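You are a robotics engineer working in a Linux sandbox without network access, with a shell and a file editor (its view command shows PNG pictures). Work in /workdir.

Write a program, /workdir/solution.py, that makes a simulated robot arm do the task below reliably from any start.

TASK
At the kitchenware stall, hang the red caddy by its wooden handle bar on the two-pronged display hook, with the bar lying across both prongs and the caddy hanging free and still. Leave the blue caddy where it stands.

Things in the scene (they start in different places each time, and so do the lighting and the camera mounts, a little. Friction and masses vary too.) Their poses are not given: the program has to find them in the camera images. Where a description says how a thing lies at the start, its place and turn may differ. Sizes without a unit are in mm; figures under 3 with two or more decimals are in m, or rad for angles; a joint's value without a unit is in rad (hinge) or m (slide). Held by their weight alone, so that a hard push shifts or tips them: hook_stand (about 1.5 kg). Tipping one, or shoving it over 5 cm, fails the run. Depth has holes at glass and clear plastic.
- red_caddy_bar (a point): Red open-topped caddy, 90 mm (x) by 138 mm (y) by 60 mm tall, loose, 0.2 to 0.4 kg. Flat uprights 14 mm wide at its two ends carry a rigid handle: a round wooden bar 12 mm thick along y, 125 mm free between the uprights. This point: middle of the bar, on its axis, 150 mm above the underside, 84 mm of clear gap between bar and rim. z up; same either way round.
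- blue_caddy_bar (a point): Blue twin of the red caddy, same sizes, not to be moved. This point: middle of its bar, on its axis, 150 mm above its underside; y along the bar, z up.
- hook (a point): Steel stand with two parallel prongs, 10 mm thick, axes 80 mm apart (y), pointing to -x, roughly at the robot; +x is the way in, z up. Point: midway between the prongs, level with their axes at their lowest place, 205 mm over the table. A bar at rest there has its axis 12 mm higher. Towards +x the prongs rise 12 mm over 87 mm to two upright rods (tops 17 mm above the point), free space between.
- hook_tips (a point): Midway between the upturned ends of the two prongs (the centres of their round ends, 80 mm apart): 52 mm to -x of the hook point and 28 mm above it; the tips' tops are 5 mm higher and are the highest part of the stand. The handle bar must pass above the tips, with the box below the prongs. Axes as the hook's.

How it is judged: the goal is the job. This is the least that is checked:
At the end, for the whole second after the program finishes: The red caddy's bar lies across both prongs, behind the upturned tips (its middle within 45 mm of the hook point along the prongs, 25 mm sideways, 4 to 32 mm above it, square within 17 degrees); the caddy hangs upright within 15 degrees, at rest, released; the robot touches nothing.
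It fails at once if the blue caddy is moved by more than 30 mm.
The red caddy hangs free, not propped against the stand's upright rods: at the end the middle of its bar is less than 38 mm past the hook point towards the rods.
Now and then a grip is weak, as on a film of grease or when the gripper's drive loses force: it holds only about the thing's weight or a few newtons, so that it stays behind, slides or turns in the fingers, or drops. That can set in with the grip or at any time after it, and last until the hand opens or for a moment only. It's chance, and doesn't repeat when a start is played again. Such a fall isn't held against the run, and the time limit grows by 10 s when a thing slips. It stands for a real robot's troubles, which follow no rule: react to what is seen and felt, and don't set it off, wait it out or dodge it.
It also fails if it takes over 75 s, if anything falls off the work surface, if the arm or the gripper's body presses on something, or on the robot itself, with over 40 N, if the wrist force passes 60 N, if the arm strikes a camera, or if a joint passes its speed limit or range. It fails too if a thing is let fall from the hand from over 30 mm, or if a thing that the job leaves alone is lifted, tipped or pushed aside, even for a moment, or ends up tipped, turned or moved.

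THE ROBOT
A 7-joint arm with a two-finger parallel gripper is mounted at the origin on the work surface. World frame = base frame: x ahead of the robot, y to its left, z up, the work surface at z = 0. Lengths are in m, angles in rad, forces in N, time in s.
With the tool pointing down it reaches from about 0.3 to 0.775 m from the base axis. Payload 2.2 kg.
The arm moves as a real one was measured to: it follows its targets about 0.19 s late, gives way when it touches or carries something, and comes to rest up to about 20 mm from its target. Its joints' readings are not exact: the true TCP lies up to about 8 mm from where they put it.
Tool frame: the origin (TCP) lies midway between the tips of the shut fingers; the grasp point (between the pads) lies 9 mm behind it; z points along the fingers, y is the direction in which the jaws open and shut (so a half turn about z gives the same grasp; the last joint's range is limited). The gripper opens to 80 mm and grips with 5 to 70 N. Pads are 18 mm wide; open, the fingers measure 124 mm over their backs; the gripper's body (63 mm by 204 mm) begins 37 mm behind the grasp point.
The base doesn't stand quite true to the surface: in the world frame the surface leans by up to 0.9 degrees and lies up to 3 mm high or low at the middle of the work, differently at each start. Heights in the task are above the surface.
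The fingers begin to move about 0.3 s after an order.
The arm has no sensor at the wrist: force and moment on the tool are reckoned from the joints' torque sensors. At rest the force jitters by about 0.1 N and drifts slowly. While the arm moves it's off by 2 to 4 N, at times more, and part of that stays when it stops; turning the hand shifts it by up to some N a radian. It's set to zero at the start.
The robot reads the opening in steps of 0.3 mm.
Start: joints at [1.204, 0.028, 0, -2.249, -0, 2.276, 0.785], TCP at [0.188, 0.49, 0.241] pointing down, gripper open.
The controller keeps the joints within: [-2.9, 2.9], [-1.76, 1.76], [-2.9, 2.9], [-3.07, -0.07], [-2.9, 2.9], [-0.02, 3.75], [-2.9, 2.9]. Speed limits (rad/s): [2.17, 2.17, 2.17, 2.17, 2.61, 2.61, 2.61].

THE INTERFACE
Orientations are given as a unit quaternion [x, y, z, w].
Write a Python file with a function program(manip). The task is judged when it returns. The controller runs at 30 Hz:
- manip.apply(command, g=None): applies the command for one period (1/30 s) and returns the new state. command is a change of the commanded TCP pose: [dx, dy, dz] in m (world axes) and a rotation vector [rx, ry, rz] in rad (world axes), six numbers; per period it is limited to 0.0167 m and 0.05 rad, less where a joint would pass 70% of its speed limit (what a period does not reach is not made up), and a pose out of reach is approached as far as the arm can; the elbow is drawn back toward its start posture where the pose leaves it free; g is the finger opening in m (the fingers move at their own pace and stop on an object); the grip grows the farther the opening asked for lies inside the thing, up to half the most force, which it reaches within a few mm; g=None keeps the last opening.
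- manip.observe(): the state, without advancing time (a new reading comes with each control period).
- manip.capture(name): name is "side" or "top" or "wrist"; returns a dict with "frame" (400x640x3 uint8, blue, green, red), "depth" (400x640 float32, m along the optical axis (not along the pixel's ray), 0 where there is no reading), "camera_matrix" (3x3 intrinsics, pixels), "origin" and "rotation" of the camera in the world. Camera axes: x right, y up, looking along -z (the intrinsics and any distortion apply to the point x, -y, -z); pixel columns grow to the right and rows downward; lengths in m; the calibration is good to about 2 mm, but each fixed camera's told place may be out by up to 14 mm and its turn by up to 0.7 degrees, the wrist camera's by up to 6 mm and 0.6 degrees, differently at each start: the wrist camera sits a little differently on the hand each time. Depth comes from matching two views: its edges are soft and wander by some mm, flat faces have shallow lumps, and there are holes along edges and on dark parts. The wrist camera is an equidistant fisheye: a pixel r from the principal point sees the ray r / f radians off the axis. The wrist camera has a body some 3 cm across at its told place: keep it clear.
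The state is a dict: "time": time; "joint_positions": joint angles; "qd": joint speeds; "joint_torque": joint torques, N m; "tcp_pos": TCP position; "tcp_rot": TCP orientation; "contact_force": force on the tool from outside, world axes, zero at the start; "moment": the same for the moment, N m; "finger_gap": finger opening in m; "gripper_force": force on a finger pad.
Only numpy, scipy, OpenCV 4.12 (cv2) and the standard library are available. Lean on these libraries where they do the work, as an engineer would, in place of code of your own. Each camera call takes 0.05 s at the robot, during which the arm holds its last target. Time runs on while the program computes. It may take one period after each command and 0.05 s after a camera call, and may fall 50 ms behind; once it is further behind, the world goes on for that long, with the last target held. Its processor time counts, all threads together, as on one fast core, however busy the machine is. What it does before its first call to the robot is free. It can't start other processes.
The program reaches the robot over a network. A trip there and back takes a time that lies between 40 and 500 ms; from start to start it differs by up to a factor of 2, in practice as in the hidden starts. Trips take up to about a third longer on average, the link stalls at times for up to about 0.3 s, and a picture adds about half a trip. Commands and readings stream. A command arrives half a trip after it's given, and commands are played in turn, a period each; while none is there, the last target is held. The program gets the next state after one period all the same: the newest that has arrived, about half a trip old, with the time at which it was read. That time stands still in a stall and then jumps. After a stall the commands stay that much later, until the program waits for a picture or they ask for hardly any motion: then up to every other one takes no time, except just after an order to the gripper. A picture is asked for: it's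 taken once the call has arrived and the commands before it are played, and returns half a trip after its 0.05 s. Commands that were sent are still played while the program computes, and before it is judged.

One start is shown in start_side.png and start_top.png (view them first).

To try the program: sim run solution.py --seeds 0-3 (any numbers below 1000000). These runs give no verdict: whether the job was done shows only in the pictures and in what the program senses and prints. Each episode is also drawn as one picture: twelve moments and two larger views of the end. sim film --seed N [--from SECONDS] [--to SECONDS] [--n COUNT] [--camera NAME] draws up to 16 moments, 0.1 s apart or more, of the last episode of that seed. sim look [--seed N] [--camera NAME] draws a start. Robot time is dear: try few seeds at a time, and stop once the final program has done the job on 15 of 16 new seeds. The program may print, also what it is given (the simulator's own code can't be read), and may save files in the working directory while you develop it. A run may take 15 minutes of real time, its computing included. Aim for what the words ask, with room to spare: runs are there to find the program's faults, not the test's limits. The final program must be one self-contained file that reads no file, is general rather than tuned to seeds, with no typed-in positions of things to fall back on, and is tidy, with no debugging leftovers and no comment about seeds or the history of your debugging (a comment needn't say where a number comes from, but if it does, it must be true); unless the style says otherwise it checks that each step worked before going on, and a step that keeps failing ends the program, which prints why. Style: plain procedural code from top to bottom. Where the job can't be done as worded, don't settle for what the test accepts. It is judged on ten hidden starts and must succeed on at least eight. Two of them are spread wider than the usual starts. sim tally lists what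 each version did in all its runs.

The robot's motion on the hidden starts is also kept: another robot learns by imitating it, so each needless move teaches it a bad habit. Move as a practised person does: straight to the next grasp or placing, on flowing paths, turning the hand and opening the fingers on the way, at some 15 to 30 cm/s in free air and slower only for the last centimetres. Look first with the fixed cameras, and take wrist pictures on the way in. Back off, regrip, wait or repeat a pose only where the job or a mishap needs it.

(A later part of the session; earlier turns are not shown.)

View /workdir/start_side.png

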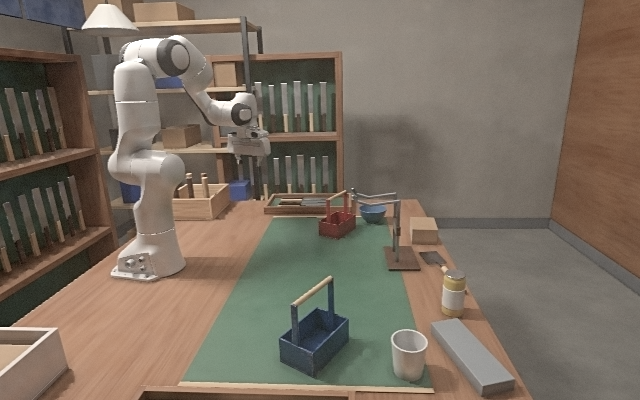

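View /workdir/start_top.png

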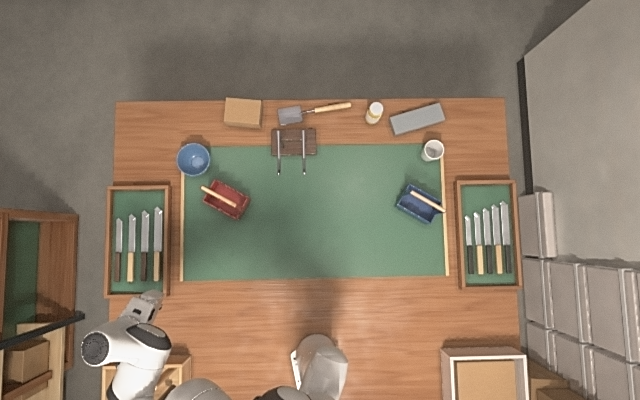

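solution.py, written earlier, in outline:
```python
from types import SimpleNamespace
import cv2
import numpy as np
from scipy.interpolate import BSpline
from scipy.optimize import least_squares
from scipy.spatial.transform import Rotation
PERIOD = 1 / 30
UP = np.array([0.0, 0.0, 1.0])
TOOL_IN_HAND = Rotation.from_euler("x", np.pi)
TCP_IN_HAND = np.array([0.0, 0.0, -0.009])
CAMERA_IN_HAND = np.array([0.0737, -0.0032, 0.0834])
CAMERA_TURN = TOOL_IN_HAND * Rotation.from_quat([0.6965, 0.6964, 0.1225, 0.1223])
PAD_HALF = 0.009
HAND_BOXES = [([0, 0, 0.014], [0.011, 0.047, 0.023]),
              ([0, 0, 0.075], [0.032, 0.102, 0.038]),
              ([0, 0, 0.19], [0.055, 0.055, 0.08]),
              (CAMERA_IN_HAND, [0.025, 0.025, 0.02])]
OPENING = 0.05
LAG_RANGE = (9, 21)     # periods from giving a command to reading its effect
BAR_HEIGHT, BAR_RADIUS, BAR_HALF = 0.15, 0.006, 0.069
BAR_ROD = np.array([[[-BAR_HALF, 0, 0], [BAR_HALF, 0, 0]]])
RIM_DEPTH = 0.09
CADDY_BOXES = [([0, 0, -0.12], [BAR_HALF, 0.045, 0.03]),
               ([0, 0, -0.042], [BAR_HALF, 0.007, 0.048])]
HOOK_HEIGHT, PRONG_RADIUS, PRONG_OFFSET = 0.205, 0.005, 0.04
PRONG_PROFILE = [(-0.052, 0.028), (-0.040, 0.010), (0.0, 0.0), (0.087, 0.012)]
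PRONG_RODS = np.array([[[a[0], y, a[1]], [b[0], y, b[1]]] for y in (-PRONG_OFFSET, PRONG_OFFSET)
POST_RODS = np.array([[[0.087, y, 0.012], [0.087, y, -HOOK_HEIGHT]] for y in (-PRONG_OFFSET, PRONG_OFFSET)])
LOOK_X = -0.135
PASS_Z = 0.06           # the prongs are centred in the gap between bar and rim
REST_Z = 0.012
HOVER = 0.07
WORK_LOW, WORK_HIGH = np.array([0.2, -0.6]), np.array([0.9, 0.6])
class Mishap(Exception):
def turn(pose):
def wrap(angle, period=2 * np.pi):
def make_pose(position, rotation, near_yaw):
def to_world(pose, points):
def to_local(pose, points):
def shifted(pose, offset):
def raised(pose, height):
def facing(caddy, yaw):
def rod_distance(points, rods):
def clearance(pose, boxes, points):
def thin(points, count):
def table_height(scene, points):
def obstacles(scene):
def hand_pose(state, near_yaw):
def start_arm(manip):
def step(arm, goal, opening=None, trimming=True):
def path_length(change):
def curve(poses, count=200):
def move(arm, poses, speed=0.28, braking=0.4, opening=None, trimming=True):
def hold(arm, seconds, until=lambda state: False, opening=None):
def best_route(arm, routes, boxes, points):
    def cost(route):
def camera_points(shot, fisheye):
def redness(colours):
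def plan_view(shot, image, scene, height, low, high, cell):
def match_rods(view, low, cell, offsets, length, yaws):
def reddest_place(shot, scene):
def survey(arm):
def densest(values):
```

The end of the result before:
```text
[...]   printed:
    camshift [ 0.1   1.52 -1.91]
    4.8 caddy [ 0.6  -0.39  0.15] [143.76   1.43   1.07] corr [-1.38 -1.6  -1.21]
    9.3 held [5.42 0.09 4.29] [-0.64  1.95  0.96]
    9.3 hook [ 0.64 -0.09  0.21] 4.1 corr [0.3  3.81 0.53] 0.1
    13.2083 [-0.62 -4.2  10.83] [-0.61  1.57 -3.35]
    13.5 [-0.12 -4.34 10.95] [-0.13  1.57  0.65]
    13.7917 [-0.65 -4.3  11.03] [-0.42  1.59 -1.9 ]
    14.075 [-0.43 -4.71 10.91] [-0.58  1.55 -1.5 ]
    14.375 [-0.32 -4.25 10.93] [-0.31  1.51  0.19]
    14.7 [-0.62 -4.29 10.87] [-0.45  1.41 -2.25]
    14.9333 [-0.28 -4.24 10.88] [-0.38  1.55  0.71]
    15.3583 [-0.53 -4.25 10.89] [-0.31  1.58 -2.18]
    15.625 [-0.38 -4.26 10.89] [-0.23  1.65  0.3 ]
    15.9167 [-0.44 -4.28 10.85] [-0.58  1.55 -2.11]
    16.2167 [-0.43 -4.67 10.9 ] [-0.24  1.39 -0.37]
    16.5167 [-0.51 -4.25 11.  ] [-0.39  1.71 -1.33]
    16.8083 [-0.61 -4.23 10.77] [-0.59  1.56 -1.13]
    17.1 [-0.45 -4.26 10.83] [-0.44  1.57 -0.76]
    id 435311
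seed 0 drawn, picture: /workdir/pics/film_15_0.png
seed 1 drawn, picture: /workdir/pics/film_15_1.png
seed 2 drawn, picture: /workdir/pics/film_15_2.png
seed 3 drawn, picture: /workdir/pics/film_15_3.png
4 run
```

View /workdir/pics/film_15_2.png

```bash
cd /workdir; cat > lg.py <<'E'
import sys,pickle
from solution import *
np.set_printoptions(precision=1,suppress=True,linewidth=220,formatter={'float':lambda x:'%6.1f'%x})
log,shots,ev,sc,cs=pickle.load(open('data/run_%s.pkl'%sys.argv[1],'rb'))
a,b,n=float(sys.argv[2]),float(sys.argv[3]),int(sys.argv[4])
U=np.array([1e3]*3+[57.3]*3)
for c,g,s,goal,trim in log[::n]:
    if a<=s['time']<=b: print('%5.2f'%s['time'],(goal*U)[:4],(hand_pose(s,goal[3])-goal)*U,(trim*U)[:3],s['contact_force'],g,'%.1f %.1f'%(s['finger_gap']*1e3,s['gripper_force']))
print([(e[0],round(e[2],1)) for e in ev][:12])
E
python3 lg.py 435311 4 14 3
```

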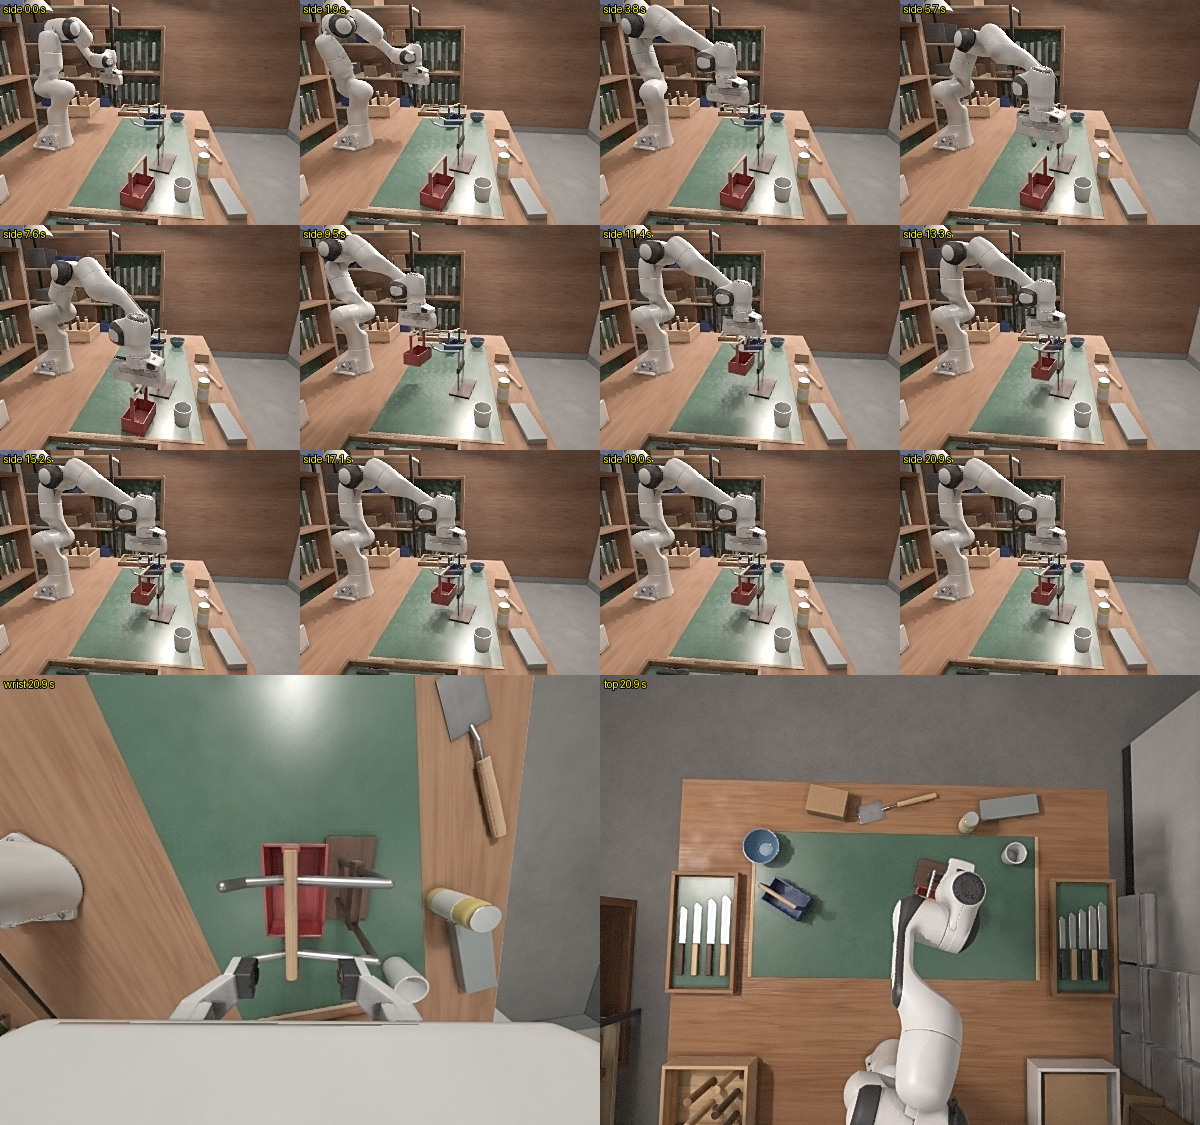

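```text
 4.05 [ 581.9 -345.2  229.2  140.2] [ -44.5   87.9    8.8   -7.6    1.9   -0.1] [   4.8    5.3   -3.0] [  -3.1    0.1   -1.9] 0.05 50.1 0.0
 4.14 [ 589.3 -361.0  227.6  141.5] [ -41.6   82.7    8.7   -7.1    1.8    0.4] [   5.1    5.1   -3.2] [  -1.5    0.4   -3.2] 0.05 50.1 0.0
 4.24 [ 595.2 -373.4  226.0  142.6] [ -36.5   72.5    8.0   -6.1    1.6    0.9] [   5.4    4.9   -3.4] [  -1.3   -0.2   -2.1] 0.05 50.1 0.0
 4.35 [ 599.4 -382.3  224.7  143.4] [ -29.7   58.7    6.1   -4.9    1.2    1.3] [   5.6    4.8   -3.4] [  -2.0   -0.7   -1.7] 0.05 50.1 0.0
 4.44 [ 602.0 -387.9  223.8  143.8] [ -24.1   47.5    3.8   -4.0    0.9    1.5] [   5.8    4.7   -3.1] [  -1.3   -0.5   -0.5] 0.05 50.1 0.0
 4.92 [ 603.0 -390.0  223.5  144.0] [   0.5    8.0   -7.5   -0.9   -0.1    0.7] [   6.0    4.6   -2.7] [  -2.2   -1.6   -2.9] None 50.1 0.0
 5.03 [ 602.8 -390.2  219.8  144.0] [   2.0    7.5   -3.5   -0.8   -0.1    0.6] [   5.3    4.3   -1.4] [  -2.0   -1.2   -3.5] None 50.1 0.0
 5.12 [ 602.4 -390.7  210.2  143.9] [   3.4    8.4    6.8   -0.7   -0.1    0.6] [   4.6    4.0   -0.4] [  -0.7   -1.0   -2.5] None 50.1 0.0
 5.21 [ 601.9 -391.3  195.6  143.8] [   4.6    9.6   21.5   -0.5   -0.1    0.5] [   4.1    3.2    0.3] [  -1.8    0.1   -3.3] None 50.1 0.0
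 5.33 [ 601.7 -391.5  182.2  143.8] [   5.1   10.8   33.4   -0.5   -0.3    0.2] [   3.7    1.9    0.6] [  -1.5   -0.8   -1.3] None 50.1 0.0
 5.42 [ 601.6 -391.6  171.2  143.8] [   4.4   10.9   40.6   -0.5   -0.6   -0.1] [   3.3    0.6    0.5] [  -1.0   -1.8   -1.4] None 50.1 0.0
 5.52 [ 601.6 -391.6  162.7  143.8] [   3.0   10.1   40.5   -0.5   -1.1   -0.2] [   3.0   -0.5    0.3] [  -0.5   -0.2   -2.3] None 50.1 0.0
 5.62 [ 601.6 -391.6  156.7  143.8] [   2.5    8.0   34.2   -0.5   -1.3   -0.2] [   2.8   -1.2    0.6] [  -0.7   -1.6   -2.6] None 50.1 0.0
 5.71 [ 601.6 -391.6  153.3  143.8] [   2.2    6.0   25.2   -0.5   -1.4   -0.1] [   2.7   -1.8    0.5] [   0.5   -0.2   -0.8] None 50.1 0.0
 5.83 [ 601.6 -391.6  152.3  143.8] [   1.9    3.9   12.2   -0.4   -1.4   -0.0] [   2.5   -2.1    0.5] [  -0.5   -0.2   -2.6] 0.0 50.1 0.0
 5.92 [ 601.6 -391.6  152.3  143.8] [   1.9    2.5    3.9   -0.3   -1.3    0.0] [   2.2   -2.4    0.5] [  -2.9   -0.0   -3.1] 0.0 50.1 0.0
 6.00 [ 601.6 -391.6  152.3  143.8] [   2.1    1.8    0.2   -0.1   -1.2    0.1] [   2.0   -2.6    0.5] [  -1.6    0.6   -2.0] 0.0 50.1 0.0
 6.12 [ 601.6 -391.6  152.3  143.8] [   2.3    0.9   -2.2    0.1   -1.0    0.1] [   1.7   -2.7    0.7] [  -2.0    1.5   -1.4] 0.0 50.1 0.0
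 6.22 [ 601.6 -391.6  152.3  143.8] [   2.7    0.0   -2.6    0.3   -0.8    0.1] [   1.5   -2.7    1.1] [  -2.0   -0.2   -0.8] None 50.1 0.0
 6.33 [ 601.6 -391.6  152.3  143.8] [   3.0   -0.8   -3.0    0.4   -0.6    0.1] [   1.5   -2.7    1.1] [  -0.8    0.0   -0.3] None 47.7 0.0
 6.42 [ 601.6 -391.6  152.3  143.8] [   3.3   -1.5   -3.4    0.6   -0.5    0.0] [   1.5   -2.7    1.1] [  -1.3   -0.6   -0.3] None 39.2 0.0
 6.52 [ 601.6 -391.6  152.3  143.8] [   3.4   -2.0   -3.7    0.7   -0.4    0.0] [   1.5   -2.7    1.1] [  -1.7    0.2   -0.4] None 30.0 0.0
 6.61 [ 601.6 -391.6  152.3  143.8] [   3.5   -2.4   -4.1    0.9   -0.3    0.0] [   1.5   -2.7    1.1] [  -1.2    1.2    0.5] None 21.1 0.0
 6.71 [ 601.6 -391.6  152.3  143.8] [   3.9   -2.1   -4.5    1.0   -0.3   -0.1] [   1.5   -2.7    1.1] [  -1.2    0.6   -2.3] None 11.3 35.1
 6.83 [ 601.6 -391.6  154.8  143.8] [   3.9   -2.0   -7.3    1.3   -0.3   -0.1] [   1.0   -2.5    1.6] [  -2.5    0.5    0.6] None 11.3 34.9
 6.91 [ 601.6 -391.6  163.4  143.8] [   3.9   -2.0  -15.9    1.4   -0.3   -0.1] [   0.5   -2.2    2.2] [  -2.6    0.9    0.6] None 11.3 34.9
 7.01 [ 601.5 -391.5  178.0  143.7] [   4.0   -2.2  -30.4    1.6   -0.3   -0.1] [  -0.0   -1.9    2.8] [  -2.9    0.1    0.2] None 11.3 34.9
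 7.12 [ 600.9 -390.6  198.5  143.6] [   4.6   -3.2  -50.8    1.9   -0.3   -0.1] [  -0.4   -1.7    3.3] [  -2.4   -1.3   -3.2] None 11.3 34.9
 7.22 [ 597.5 -385.9  223.6  142.5] [   7.9   -8.4  -74.9    2.9   -0.2   -0.1] [  -0.8   -1.5    3.7] [  -0.2   -0.3   -6.5] None 11.3 34.9
 7.31 [ 587.9 -372.9  242.1  139.7] [  18.2  -22.4  -88.7    5.7    0.1    0.0] [  -1.1   -1.2    3.7] [  -3.3   -0.4  -10.4] None 11.3 34.9
 7.42 [ 575.7 -356.1  251.4  135.9] [  31.2  -39.8  -83.5    9.1    0.6    0.1] [  -1.3   -0.9    3.4] [  -1.8   -1.6   -8.5] None 11.3 34.9
 7.53 [ 563.6 -338.0  256.7  132.1] [  42.7  -56.0  -64.3   11.9    0.8   -0.0] [  -1.9   -0.4    3.3] [  -0.3   -1.6   -5.4] None 11.3 34.9
 7.61 [ 552.0 -319.3  260.0  128.2] [  52.5  -71.3  -46.6   14.4    1.1   -0.2] [  -2.5   -0.2    3.4] [  -1.3   -1.3   -5.1] None 11.3 34.9
 7.72 [ 541.2 -300.0  262.2  124.3] [  56.4  -81.6  -26.8   15.2    1.3   -0.6] [  -3.2    0.0    3.8] [  -1.0   -4.7   -4.9] None 11.3 34.9
 7.83 [ 531.2 -280.2  263.7  120.4] [  56.0  -87.0  -18.2   15.7    0.8   -0.6] [  -3.9    0.6    4.2] [  -0.6   -2.5   -4.9] None 11.3 34.9
 7.92 [ 521.9 -259.9  264.7  116.5] [  52.9  -87.8  -14.5   15.8   -0.2   -0.4] [  -4.1    0.3    4.4] [  -0.8   -0.8   -3.8] None 11.3 34.9
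 8.00 [ 513.5 -239.1  265.5  112.7] [  52.3  -92.7  -13.3   16.9   -0.8   -0.1] [  -4.9    0.6    5.2] [  -1.3   -1.8   -6.5] None 11.3 34.9
 8.12 [ 506.1 -217.8  266.1  108.9] [  46.3  -89.1  -11.9   16.3   -1.4    0.2] [  -5.7    0.6    5.9] [  -1.2   -1.8   -5.4] None 11.3 34.9
 8.22 [ 499.8 -195.9  266.5  105.2] [  41.5  -89.6  -11.0   16.4   -1.6    0.5] [  -6.4    0.2    6.8] [  -0.8   -0.2   -6.8] None 11.3 34.9
 8.32 [ 495.3 -173.8  266.8  101.6] [  35.7  -90.3  -10.0   16.3   -1.7    0.8] [  -6.9   -0.3    7.6] [  -1.4   -2.2   -5.7] None 11.3 34.9
 8.42 [ 493.1 -153.8  267.0   98.7] [  28.2  -88.5   -8.9   15.4   -1.7    1.0] [  -7.3   -0.9    8.3] [  -2.3   -1.9   -7.4] None 11.3 34.9
 8.53 [ 493.5 -136.6  267.1   96.6] [  18.4  -81.5   -7.4   13.6   -1.5    1.2] [  -7.6   -1.6    8.9] [  -1.4   -1.1   -5.8] None 11.3 34.9
 8.62 [ 496.0 -122.4  267.1   95.1] [   8.4  -72.7   -5.9   11.4   -1.3    1.3] [  -8.0   -1.6    9.4] [  -1.8   -0.5   -5.7] None 11.3 34.9
 8.72 [ 500.0 -112.0  267.1   94.3] [  -1.2  -62.4   -4.5    9.1   -1.1    1.3] [  -8.4   -1.5    9.8] [  -1.1   -1.1   -6.2] None 11.3 34.9
 8.82 [ 503.9 -105.4  267.1   94.0] [  -9.5  -46.4   -2.9    6.4   -0.8    1.3] [  -8.5   -2.3   10.0] [  -0.8   -0.0   -6.7] None 11.3 34.9
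 8.93 [ 506.3 -102.5  267.1   94.0] [ -13.6  -32.0   -1.8    4.4   -0.6    1.2] [  -8.4   -2.9   10.1] [  -0.3   -1.3   -7.2] None 11.3 34.9
 9.47 [ 508.8 -102.2  266.9   94.1] [ -10.6   -1.8    0.3    0.9    0.2    0.6] [  -7.8   -3.1   10.1] [  -2.1   -0.7   -6.3] None 11.3 34.9
 9.57 [ 516.9 -101.9  266.1   94.2] [ -18.6   -2.0    1.1    0.7    0.6    0.8] [  -7.1   -3.5   10.0] [  -1.7   -0.8   -6.1] None 11.3 34.9
 9.68 [ 530.7 -101.4  264.9   94.4] [ -32.4   -2.5    2.3    0.5    1.1    1.1] [  -6.4   -3.5   10.0] [  -1.9   -0.8   -6.1] None 11.3 34.9
 9.78 [ 546.4 -100.7  264.0   94.6] [ -47.5   -3.4    3.5    0.3    1.6    1.1] [  -5.4   -3.1   10.0] [  -1.6   -0.6   -5.8] None 11.3 34.9
 9.88 [ 562.2  -99.8  263.4   94.7] [ -61.5   -4.6    4.5    0.2    2.0    1.0] [  -4.7   -2.7    9.9] [  -2.1   -0.8   -5.4] None 11.3 34.9
 9.97 [ 577.2  -98.8  263.2   94.8] [ -70.2   -6.5    5.5    0.2    2.2    0.7] [  -4.6   -2.3    9.8] [  -3.0   -0.6   -6.2] None 11.3 34.9
10.07 [ 591.1  -97.9  263.2   94.8] [ -72.1   -7.9    6.2    0.3    2.2    0.3] [  -5.2   -1.9    9.5] [  -2.1   -0.6   -6.6] None 11.3 34.9
10.18 [ 604.1  -96.9  263.1   94.8] [ -69.1   -8.3    6.1    0.5    2.1   -0.2] [  -5.9   -1.5    8.9] [  -1.0   -1.9   -5.9] None 11.3 34.9
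10.27 [ 616.0  -96.1  262.3   94.8] [ -65.3   -8.2    5.6    0.6    2.1   -0.6] [  -5.8   -1.1    8.4] [  -0.6   -1.9   -6.2] None 11.3 34.9
10.36 [ 626.7  -95.3  260.0   94.8] [ -60.7   -7.8    5.9    0.7    2.2   -1.0] [  -5.8   -0.8    8.0] [  -0.7   -2.1   -6.7] None 11.3 34.9
10.47 [ 635.2  -94.7  254.9   94.8] [ -52.1   -6.6    8.4    0.6    2.1   -1.2] [  -5.4   -0.6    8.0] [  -0.4   -2.8   -6.0] None 11.3 34.9
10.57 [ 639.5  -94.4  247.1   94.8] [ -43.8   -5.5   14.3    0.6    1.9   -1.1] [  -5.2   -0.4    8.4] [  -2.4   -0.0   -5.4] None 11.3 34.9
10.68 [ 641.1  -94.3  239.3   94.8] [ -34.0   -4.5   20.0    0.5    1.7   -1.0] [  -5.2   -0.2    8.9] [  -1.8   -1.8   -6.7] None 11.3 34.9
10.78 [ 641.7  -94.3  232.3   94.8] [ -24.8   -3.7   23.2    0.5    1.5   -1.0] [  -5.4   -0.1    9.7] [  -0.7   -0.7   -4.0] None 11.3 34.9
10.88 [ 642.0  -94.3  226.3   94.8] [ -18.2   -3.3   22.6    0.4    1.3   -0.8] [  -5.3    0.1   10.8] [   0.3   -1.7   -4.8] None 11.3 34.9
10.97 [ 642.0  -94.3  221.3   94.8] [ -14.9   -3.1   19.4    0.4    1.0   -0.3] [  -4.0    0.4   11.7] [   0.1    0.1   -6.7] None 11.3 34.9
11.07 [ 642.1  -94.2  217.3   94.8] [ -14.0   -3.0   15.7    0.3    0.8    0.2] [  -1.9    0.8   11.6] [   0.7   -0.3   -6.8] None 11.3 34.9
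11.15 [ 642.1  -94.2  214.3   94.8] [ -14.0   -2.9   14.0    0.2    0.6    0.6] [  -0.7    1.0   11.4] [  -0.3   -2.7   -5.8] None 11.3 34.9
11.28 [ 642.1  -94.2  212.3   94.8] [ -14.0   -2.7   10.8    0.2    0.4    0.9] [   0.8    1.3   11.3] [  -1.2   -0.6   -7.2] None 11.3 34.9
11.38 [ 642.1  -94.2  211.3   94.8] [ -13.1   -2.4    9.2    0.1    0.3    1.1] [   2.2    1.6   11.4] [  -1.0   -0.4   -5.4] None 11.3 34.9
11.45 [ 642.1  -94.2  211.2   94.8] [ -12.3   -2.1    7.7    0.1    0.2    1.1] [   2.6    1.7   11.4] [  -1.6    0.6   -6.0] None 11.3 34.9
11.57 [ 642.1  -94.2  211.2   94.8] [ -10.1   -1.9    6.5    0.1    0.2    1.0] [   2.6    1.7   11.4] [  -2.2   -0.0   -4.1] 0.05 11.3 34.9
11.68 [ 642.1  -94.2  211.2   94.8] [  -8.4   -1.7    6.2    0.1    0.2    0.9] [   2.6    1.7   11.4] [  -1.8   -1.2   -4.5] 0.05 11.3 34.9
11.78 [ 642.1  -94.2  211.2   94.8] [  -7.1   -1.5    5.8    0.1    0.2    0.7] [   2.6    1.7   11.4] [  -1.8   -1.5   -4.2] 0.05 11.3 34.9
11.87 [ 642.1  -94.2  211.2   94.8] [  -6.5   -1.4    5.6    0.1    0.2    0.7] [   2.6    1.7   11.4] [  -1.3   -1.2   -5.1] 0.05 11.3 34.9
11.96 [ 642.1  -94.2  211.2   94.8] [  -6.2   -1.3    5.6    0.1    0.2    0.7] [   2.6    1.7   11.4] [  -0.8   -0.3   -5.1] 0.05 11.3 34.9
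12.07 [ 642.1  -94.2  211.2   94.8] [  -6.0   -1.3    5.8    0.1    0.1    0.6] [   2.6    1.7   11.4] [  -0.8   -1.7   -3.6] 0.05 14.0 0.1
12.18 [ 642.1  -94.2  211.2   94.8] [  -4.8   -1.3    7.2    0.1    0.1    0.5] [   2.6    1.7   11.4] [   0.4   -0.5   -2.2] None 22.8 0.0
12.26 [ 642.0  -94.4  214.9   94.8] [  -4.0   -1.2    4.4    0.1    0.2    0.3] [   3.3    1.9   10.1] [  -0.5   -1.5   -2.0] None 31.0 0.0
12.38 [ 641.9  -94.7  224.5   94.8] [  -3.5   -0.9   -4.8    0.0    0.2    0.3] [   3.9    2.1    8.9] [  -1.0   -1.4   -2.3] None 42.6 0.0
12.46 [ 641.7  -95.3  240.1   94.8] [  -3.2   -0.3  -20.4    0.0    0.2    0.3] [   4.3    2.2    7.9] [  -1.0   -1.4   -2.8] None 48.4 0.0
12.57 [ 641.4  -95.8  256.2   94.8] [  -2.0    0.2  -35.3    0.0    0.2    0.1] [   4.6    2.3    7.3] [   0.2    1.3   -3.6] None 49.8 0.0
12.64 [ 641.2  -96.2  268.3   94.8] [  -0.1    0.4  -45.4    0.0    0.2   -0.1] [   4.8    2.4    7.4] [  -0.9   -2.1   -3.9] None 50.1 0.0
12.78 [ 641.1  -96.5  276.5   94.8] [   4.8    0.0  -44.0    0.1    0.3   -0.7] [   4.4    2.6    7.7] [  -1.9    0.4   -2.4] None 50.1 0.0
12.85 [ 641.1  -96.7  280.6   94.8] [   6.7   -0.0  -38.9    0.1    0.3   -0.9] [   3.5    2.8    7.8] [  -0.1   -0.2   -4.1] None 50.1 0.0
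[('survey', 0.0), ('camera_shift', 4.8), ('fit_caddy', 4.8), ('pick', 6.7), ('carry', 8.9), ('fit_caddy', 9.3), ('fit_hook', 9.3), ('hang', 11.5), ('let_go', 12.9), ('fit_caddy', 13.2), ('fit_caddy', 13.5), ('fit_caddy', 13.8)]
```

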